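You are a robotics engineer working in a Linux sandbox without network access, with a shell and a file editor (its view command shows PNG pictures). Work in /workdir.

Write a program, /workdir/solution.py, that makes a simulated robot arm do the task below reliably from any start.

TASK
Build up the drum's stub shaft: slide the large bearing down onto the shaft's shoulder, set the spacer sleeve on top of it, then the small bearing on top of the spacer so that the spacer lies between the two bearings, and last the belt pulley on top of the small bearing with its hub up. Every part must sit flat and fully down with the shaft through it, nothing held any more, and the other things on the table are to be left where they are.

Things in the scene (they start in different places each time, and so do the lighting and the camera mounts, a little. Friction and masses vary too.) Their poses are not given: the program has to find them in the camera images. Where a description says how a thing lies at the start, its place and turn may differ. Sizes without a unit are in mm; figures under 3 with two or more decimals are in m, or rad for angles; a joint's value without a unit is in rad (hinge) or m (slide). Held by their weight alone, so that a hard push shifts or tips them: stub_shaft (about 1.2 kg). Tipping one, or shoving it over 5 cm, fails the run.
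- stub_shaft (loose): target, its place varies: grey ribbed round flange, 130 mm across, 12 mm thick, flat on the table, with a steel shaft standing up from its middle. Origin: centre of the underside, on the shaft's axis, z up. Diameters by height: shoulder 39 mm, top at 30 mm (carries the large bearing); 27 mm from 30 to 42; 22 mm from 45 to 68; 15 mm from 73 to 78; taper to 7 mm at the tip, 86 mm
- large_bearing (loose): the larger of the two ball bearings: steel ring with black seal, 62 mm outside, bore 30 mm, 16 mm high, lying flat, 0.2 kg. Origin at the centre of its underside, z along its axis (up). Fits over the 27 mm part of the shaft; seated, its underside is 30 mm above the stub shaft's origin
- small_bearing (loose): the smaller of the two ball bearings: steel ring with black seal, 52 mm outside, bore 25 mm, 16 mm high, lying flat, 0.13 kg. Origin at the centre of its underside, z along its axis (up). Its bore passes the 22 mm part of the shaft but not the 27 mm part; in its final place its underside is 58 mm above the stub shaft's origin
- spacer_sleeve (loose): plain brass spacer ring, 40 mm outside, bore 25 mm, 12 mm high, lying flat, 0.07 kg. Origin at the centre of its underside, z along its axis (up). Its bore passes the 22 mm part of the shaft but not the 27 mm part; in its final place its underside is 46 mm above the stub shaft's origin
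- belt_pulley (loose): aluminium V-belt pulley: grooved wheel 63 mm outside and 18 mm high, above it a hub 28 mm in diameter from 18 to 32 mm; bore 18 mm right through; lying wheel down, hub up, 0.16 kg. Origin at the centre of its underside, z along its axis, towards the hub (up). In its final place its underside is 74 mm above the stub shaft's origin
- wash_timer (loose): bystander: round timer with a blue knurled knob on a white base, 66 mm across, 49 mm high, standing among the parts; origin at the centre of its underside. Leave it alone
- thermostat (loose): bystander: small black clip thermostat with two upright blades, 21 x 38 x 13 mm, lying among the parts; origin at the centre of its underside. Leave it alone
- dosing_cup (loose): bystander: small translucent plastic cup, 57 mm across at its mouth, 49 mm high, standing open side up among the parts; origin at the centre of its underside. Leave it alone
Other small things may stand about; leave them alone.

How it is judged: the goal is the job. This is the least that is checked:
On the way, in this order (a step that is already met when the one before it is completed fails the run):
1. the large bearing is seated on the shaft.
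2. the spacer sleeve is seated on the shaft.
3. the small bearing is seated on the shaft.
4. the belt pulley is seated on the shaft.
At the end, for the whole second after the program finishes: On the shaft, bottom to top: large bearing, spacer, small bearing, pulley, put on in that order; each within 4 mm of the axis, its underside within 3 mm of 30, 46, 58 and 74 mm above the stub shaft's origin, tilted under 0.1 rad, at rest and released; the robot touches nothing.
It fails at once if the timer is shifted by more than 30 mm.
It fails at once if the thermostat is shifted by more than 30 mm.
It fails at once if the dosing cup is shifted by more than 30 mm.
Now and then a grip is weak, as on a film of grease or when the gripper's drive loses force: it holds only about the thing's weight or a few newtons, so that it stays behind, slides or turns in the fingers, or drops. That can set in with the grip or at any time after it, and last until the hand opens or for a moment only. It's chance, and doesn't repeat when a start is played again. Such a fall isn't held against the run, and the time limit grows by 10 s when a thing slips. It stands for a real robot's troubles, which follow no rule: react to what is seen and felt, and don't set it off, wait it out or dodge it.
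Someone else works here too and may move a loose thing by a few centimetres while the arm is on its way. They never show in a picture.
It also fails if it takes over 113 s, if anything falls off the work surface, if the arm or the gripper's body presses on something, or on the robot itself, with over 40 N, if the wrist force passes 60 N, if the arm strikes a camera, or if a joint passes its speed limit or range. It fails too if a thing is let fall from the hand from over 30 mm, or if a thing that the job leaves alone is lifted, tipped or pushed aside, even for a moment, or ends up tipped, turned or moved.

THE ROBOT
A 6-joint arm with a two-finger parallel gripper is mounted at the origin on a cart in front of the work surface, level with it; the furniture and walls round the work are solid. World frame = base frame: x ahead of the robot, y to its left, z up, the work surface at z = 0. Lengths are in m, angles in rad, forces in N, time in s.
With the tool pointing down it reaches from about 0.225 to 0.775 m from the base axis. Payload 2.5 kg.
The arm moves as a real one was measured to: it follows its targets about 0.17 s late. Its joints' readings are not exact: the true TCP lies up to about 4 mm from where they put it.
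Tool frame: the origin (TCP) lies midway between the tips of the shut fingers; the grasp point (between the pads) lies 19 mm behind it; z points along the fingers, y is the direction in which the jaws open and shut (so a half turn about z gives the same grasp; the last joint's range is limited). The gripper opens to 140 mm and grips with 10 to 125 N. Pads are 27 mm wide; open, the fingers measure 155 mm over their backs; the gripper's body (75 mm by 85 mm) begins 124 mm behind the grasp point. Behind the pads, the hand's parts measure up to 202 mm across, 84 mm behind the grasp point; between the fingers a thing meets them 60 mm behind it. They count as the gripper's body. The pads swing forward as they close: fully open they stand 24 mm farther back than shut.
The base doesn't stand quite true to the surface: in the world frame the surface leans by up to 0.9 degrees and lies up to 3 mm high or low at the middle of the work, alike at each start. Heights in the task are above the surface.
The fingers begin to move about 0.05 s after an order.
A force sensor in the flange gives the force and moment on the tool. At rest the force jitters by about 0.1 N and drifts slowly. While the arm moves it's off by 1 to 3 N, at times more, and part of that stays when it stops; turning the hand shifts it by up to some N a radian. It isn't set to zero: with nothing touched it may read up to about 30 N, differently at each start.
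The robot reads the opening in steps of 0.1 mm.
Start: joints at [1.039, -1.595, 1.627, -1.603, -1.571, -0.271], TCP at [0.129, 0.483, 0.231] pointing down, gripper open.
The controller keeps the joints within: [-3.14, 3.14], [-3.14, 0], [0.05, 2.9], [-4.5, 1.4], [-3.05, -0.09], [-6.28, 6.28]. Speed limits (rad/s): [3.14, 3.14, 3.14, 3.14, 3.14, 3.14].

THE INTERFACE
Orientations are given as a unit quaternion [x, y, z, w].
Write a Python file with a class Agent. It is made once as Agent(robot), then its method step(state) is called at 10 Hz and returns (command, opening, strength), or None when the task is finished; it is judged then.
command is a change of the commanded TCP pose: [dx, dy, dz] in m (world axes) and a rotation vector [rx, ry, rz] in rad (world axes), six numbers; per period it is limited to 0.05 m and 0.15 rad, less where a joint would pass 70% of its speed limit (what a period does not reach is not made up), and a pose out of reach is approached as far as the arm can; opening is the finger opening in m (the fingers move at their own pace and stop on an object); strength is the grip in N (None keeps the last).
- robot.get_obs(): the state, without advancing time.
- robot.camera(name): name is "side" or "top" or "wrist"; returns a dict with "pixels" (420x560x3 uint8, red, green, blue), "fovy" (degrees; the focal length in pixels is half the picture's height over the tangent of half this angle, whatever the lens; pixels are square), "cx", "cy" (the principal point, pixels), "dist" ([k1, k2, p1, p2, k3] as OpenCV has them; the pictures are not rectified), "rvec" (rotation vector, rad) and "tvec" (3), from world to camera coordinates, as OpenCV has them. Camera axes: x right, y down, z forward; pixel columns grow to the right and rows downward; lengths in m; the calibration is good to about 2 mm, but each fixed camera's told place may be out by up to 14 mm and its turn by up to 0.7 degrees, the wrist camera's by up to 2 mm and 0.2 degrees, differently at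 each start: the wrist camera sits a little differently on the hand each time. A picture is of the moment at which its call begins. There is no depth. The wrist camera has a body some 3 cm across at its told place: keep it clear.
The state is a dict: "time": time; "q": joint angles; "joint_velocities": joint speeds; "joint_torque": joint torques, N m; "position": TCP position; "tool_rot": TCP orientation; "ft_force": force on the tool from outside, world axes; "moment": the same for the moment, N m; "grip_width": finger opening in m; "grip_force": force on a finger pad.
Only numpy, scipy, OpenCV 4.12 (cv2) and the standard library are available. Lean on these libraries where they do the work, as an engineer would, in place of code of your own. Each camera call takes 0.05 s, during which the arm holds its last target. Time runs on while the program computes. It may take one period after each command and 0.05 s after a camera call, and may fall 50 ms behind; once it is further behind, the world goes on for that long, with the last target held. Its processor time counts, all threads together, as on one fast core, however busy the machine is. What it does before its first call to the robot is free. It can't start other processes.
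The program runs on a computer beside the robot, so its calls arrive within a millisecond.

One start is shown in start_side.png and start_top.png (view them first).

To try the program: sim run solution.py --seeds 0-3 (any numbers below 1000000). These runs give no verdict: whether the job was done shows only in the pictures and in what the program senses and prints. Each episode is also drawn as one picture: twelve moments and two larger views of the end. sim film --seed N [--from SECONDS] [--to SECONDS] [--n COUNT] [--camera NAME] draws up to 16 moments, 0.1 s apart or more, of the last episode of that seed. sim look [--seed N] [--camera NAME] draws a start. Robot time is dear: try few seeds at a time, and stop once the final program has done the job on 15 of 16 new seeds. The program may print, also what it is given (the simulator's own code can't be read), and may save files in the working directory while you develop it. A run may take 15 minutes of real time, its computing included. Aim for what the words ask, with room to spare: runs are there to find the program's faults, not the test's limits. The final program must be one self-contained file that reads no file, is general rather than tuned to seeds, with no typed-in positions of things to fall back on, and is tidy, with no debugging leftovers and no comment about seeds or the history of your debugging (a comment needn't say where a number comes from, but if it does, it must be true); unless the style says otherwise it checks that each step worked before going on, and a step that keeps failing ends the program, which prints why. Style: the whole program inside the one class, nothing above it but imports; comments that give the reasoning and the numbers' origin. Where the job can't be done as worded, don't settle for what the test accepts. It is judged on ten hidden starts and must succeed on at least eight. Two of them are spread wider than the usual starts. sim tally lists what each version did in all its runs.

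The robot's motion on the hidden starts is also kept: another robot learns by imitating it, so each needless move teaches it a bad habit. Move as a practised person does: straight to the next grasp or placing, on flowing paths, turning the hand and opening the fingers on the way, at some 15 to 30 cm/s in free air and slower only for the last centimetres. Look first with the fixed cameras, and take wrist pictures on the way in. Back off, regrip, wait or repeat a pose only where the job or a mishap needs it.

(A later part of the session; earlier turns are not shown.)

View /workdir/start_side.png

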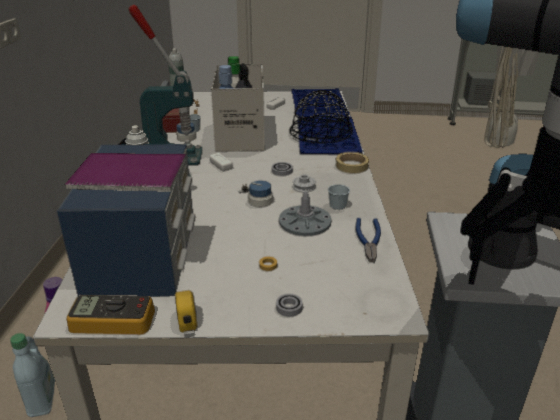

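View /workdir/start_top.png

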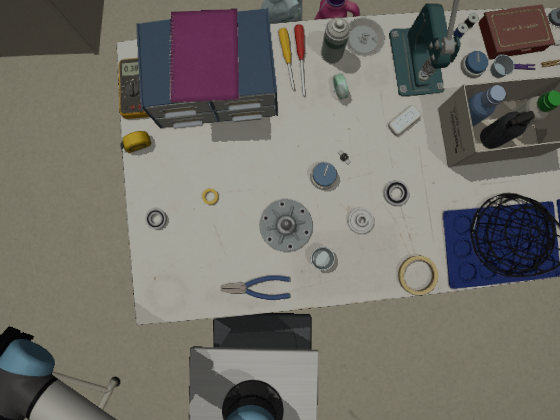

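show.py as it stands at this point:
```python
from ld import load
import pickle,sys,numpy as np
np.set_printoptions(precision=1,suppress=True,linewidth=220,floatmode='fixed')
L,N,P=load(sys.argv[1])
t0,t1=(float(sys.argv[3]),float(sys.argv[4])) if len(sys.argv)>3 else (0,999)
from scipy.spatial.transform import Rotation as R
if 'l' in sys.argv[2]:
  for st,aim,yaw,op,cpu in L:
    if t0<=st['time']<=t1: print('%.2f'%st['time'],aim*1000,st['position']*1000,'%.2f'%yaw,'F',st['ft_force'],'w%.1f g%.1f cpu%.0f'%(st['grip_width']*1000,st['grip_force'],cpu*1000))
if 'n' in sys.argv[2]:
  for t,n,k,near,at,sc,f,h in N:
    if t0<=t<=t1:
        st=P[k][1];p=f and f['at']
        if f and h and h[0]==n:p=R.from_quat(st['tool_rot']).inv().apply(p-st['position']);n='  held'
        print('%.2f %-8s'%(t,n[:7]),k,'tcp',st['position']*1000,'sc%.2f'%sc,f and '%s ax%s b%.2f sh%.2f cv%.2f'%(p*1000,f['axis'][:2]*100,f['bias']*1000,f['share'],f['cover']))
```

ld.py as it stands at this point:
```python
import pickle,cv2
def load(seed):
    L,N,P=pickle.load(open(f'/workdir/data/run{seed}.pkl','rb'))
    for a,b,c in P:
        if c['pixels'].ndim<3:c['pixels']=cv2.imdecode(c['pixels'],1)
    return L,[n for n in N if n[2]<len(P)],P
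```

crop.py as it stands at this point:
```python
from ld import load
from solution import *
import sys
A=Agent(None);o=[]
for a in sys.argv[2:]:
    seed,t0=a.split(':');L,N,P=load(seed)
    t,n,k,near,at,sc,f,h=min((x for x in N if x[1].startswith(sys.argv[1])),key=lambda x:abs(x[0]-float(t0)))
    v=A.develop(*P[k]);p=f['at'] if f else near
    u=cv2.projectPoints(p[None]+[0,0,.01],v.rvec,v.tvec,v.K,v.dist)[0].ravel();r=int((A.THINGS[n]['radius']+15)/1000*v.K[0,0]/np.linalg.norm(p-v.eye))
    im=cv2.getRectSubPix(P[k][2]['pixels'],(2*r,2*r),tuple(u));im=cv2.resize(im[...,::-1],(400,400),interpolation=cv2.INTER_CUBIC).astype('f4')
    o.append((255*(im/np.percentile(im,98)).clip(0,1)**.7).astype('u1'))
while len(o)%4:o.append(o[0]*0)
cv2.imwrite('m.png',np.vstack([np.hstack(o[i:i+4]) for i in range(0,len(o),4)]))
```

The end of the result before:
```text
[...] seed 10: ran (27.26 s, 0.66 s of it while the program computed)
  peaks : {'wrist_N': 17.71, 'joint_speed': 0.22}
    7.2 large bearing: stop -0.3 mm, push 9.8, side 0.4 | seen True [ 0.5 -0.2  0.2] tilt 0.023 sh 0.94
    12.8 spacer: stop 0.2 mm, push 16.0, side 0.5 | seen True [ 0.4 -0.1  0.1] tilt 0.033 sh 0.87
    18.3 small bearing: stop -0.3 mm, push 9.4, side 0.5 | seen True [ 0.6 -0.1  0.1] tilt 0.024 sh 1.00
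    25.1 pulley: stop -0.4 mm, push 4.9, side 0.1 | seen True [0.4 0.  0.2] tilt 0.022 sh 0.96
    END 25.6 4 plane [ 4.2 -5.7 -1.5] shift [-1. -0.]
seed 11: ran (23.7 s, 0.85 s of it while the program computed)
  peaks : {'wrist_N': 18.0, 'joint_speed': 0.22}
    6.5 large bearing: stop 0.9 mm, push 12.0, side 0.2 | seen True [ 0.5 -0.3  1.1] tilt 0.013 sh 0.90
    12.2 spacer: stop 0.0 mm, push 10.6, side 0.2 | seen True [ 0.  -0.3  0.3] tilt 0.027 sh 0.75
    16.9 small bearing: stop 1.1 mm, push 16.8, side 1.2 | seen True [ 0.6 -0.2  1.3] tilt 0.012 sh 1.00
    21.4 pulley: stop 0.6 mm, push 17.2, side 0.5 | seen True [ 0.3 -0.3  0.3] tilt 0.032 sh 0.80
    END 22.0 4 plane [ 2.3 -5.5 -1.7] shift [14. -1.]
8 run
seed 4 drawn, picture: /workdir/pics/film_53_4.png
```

```bash
cd /workdir; python3 show.py 5 n 8 13 | grep -v shaft| cut -c1-150;python3 show.py 6 n 9 14 | grep -v shaft| cut -c1-150; python3 crop.py spacer 5:9 5:12.3 5:12.6 5:19.5 6:11 6:11.9 6:12.3 6:13.7
```

View /workdir/m.png

```text
8.72 spacer   20 tcp [ 552.6 -187.0  110.7] sc0.95 [ 533.9 -362.7    0.2] ax[-0.1  0.1] b0.00 sh0.78 cv0.78
8.88 spacer   21 tcp [ 548.2 -222.4  110.7] sc0.95 [ 533.6 -363.3    0.2] ax[0.3 0.4] b0.00 sh0.60 cv0.60
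9.03 spacer   22 tcp [ 544.6 -260.6  110.1] sc0.96 [ 533.9 -363.0    1.1] ax[0.4 0.2] b0.00 sh0.62 cv0.62
9.18 spacer   23 tcp [ 540.7 -299.6  102.0] sc0.96 [ 533.5 -362.9    0.6] ax[0.7 0.2] b0.00 sh0.75 cv0.75
9.32 spacer   24 tcp [ 537.4 -330.7   87.3] sc0.95 [ 533.9 -362.5    1.5] ax[0.7 0.1] b0.00 sh0.78 cv0.77
9.47 spacer   25 tcp [ 535.1 -351.3   68.7] sc0.95 [ 534.2 -362.4    2.1] ax[ 0.6 -0.3] b0.00 sh0.68 cv0.68
9.62 spacer   26 tcp [ 534.1 -360.3   48.3] sc0.96 [ 534.3 -362.3    1.1] ax[ 0.1 -0.0] b0.00 sh0.67 cv0.67
9.78 spacer   27 tcp [ 533.9 -362.2   29.3] sc0.97 [ 534.7 -362.5    1.8] ax[-0.1 -0.4] b0.00 sh0.65 cv0.65
9.93 spacer   28 tcp [ 534.0 -362.3   15.3] sc0.96 [ 534.9 -362.8    2.6] ax[0.1 0.1] b0.00 sh0.60 cv0.60
10.07 spacer   29 tcp [ 534.2 -362.3    7.5] sc0.96 [ 534.9 -362.8    2.2] ax[-0.1 -0.2] b0.00 sh0.64 cv0.64
12.03   held   30 tcp [565.6 -94.8 114.8] sc0.93 [1.3 0.6 1.5] ax[2.2 1.6] b0.00 sh0.75 cv0.54
12.18   held   31 tcp [569.4 -59.4 114.8] sc0.94 [1.7 0.7 0.9] ax[0.2 1.9] b0.00 sh0.73 cv0.53
12.32   held   32 tcp [573.4 -21.8 114.8] sc0.94 [2.0 0.7 0.2] ax[-0.0  2.7] b0.00 sh0.75 cv0.54
12.47   held   33 tcp [576.7  11.9 114.7] sc0.95 [-3.9  1.0  9.5] ax[13.6  2.6] b0.00 sh0.69 cv0.52
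9.13 spacer   22 tcp [548.9 -16.5 107.8] sc0.95 [ 626.8 -147.7    1.2] ax[-0.1  0.2] b0.00 sh0.60 cv0.60
9.28 spacer   23 tcp [563.0 -39.8 112.4] sc0.95 [ 626.8 -148.0    0.8] ax[-0.1  0.6] b0.00 sh0.67 cv0.67
9.43 spacer   24 tcp [582.4 -71.5 111.6] sc0.97 [ 626.6 -147.9    1.1] ax[0.3 0.8] b0.00 sh0.79 cv0.79
9.58 spacer   25 tcp [ 600.7 -102.6   99.5] sc0.96 [ 626.7 -147.1    2.1] ax[0.3 0.7] b0.00 sh0.88 cv0.88
9.73 spacer   26 tcp [ 614.7 -126.6   83.0] sc0.96 [ 626.6 -146.8    2.5] ax[0.6 0.3] b0.00 sh0.84 cv0.84
9.88 spacer   27 tcp [ 623.2 -141.2   63.0] sc0.95 [ 626.9 -146.7    2.8] ax[ 0.6 -0.1] b0.00 sh0.65 cv0.65
10.03 spacer   28 tcp [ 626.0 -146.0   42.4] sc0.96 [ 627.2 -146.9    3.5] ax[ 0.6 -0.1] b0.00 sh0.69 cv0.69
10.18 spacer   29 tcp [ 626.5 -146.8   24.9] sc0.96 [ 627.2 -147.0    3.4] ax[ 0.5 -0.3] b0.00 sh0.72 cv0.72
10.33 spacer   30 tcp [ 626.6 -146.8   13.0] sc0.96 [ 627.3 -147.1    3.7] ax[0.3 0.1] b0.00 sh0.74 cv0.74
10.48 spacer   31 tcp [ 626.7 -146.9    7.6] sc0.96 [ 627.5 -147.2    3.7] ax[0.5 0.0] b0.00 sh0.73 cv0.73
11.83   held   32 tcp [573.1 -56.5 116.9] sc0.97 [-0.4  0.4  5.9] ax[ 2.9 -2.1] b0.00 sh0.78 cv0.58
11.98   held   33 tcp [558.8 -33.1 117.4] sc0.97 [-0.0  0.6  5.2] ax[2.1 0.8] b0.00 sh0.80 cv0.59
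12.13   held   34 tcp [548.7 -15.9 116.2] sc0.97 [0.1 0.5 5.1] ax[ 1.3 -0.0] b0.00 sh0.82 cv0.60
12.28   held   35 tcp [543.1  -6.7 105.0] sc0.97 [-0.2  0.4  5.5] ax[ 2.6 -1.0] b0.00 sh0.77 cv0.57
13.83 spacer   36 tcp [541.1  -4.2  49.1] sc0.83 [540.5  -4.7  45.8] ax[3.4 0.2] b0.00 sh0.58 cv0.56
Traceback (most recent call last):
  File "/workdir/crop.py", line 8, in <module>
    v=A.develop(*P[k]);p=f['at'] if f else near
      ^^^^^^^^^
AttributeError: 'Agent' object has no attribute 'develop'
```

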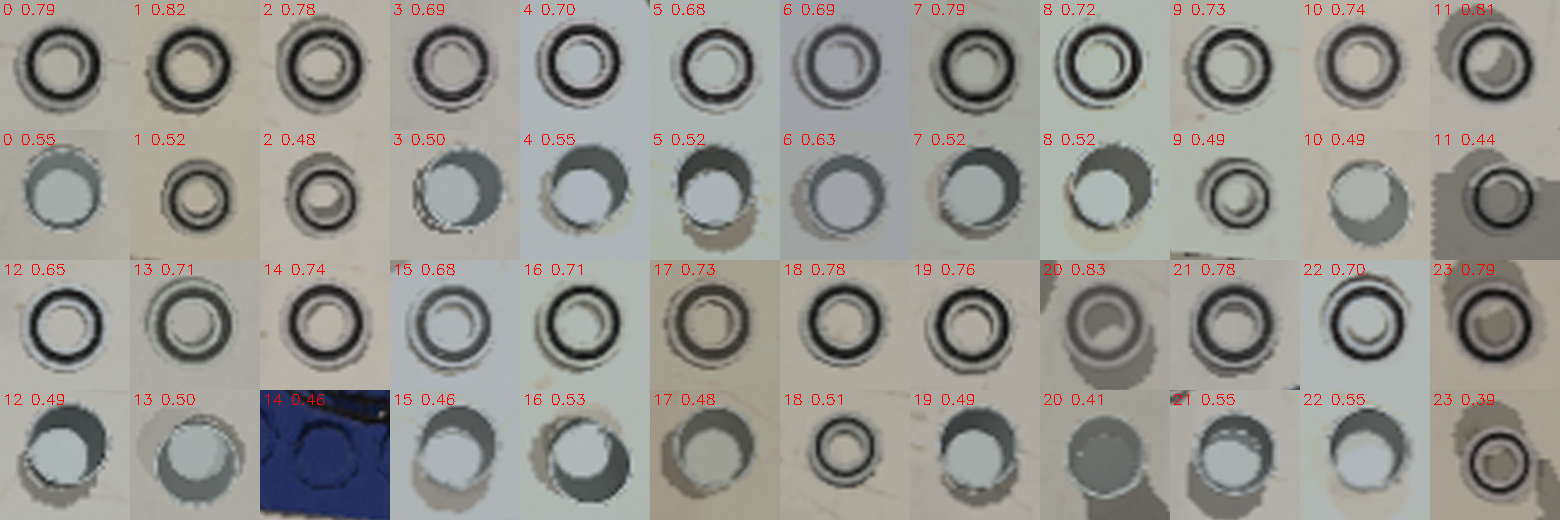

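```bash
cd /workdir; cat >> ld.py <<'E'
from types import SimpleNamespace
def dev(A,cam,st,shot):
    A.robot=SimpleNamespace(get_obs=lambda:st,camera=lambda n:shot);return A.look(cam)
E
sed -i 's/from ld import load/from ld import load,dev/; s/A.develop(\*P\[k\])/dev(A,*P[k])/; s/v.rvec/cv2.Rodrigues(v.rot)[0]/' crop.py;  python3 crop.py spacer 5:9 5:12.3 5:12.6 5:19.5 6:11 6:11.9 6:12.3 6:13.7 8:13.5 9:11.8 10:11.4 11:10.8
```

View /workdir/m.png

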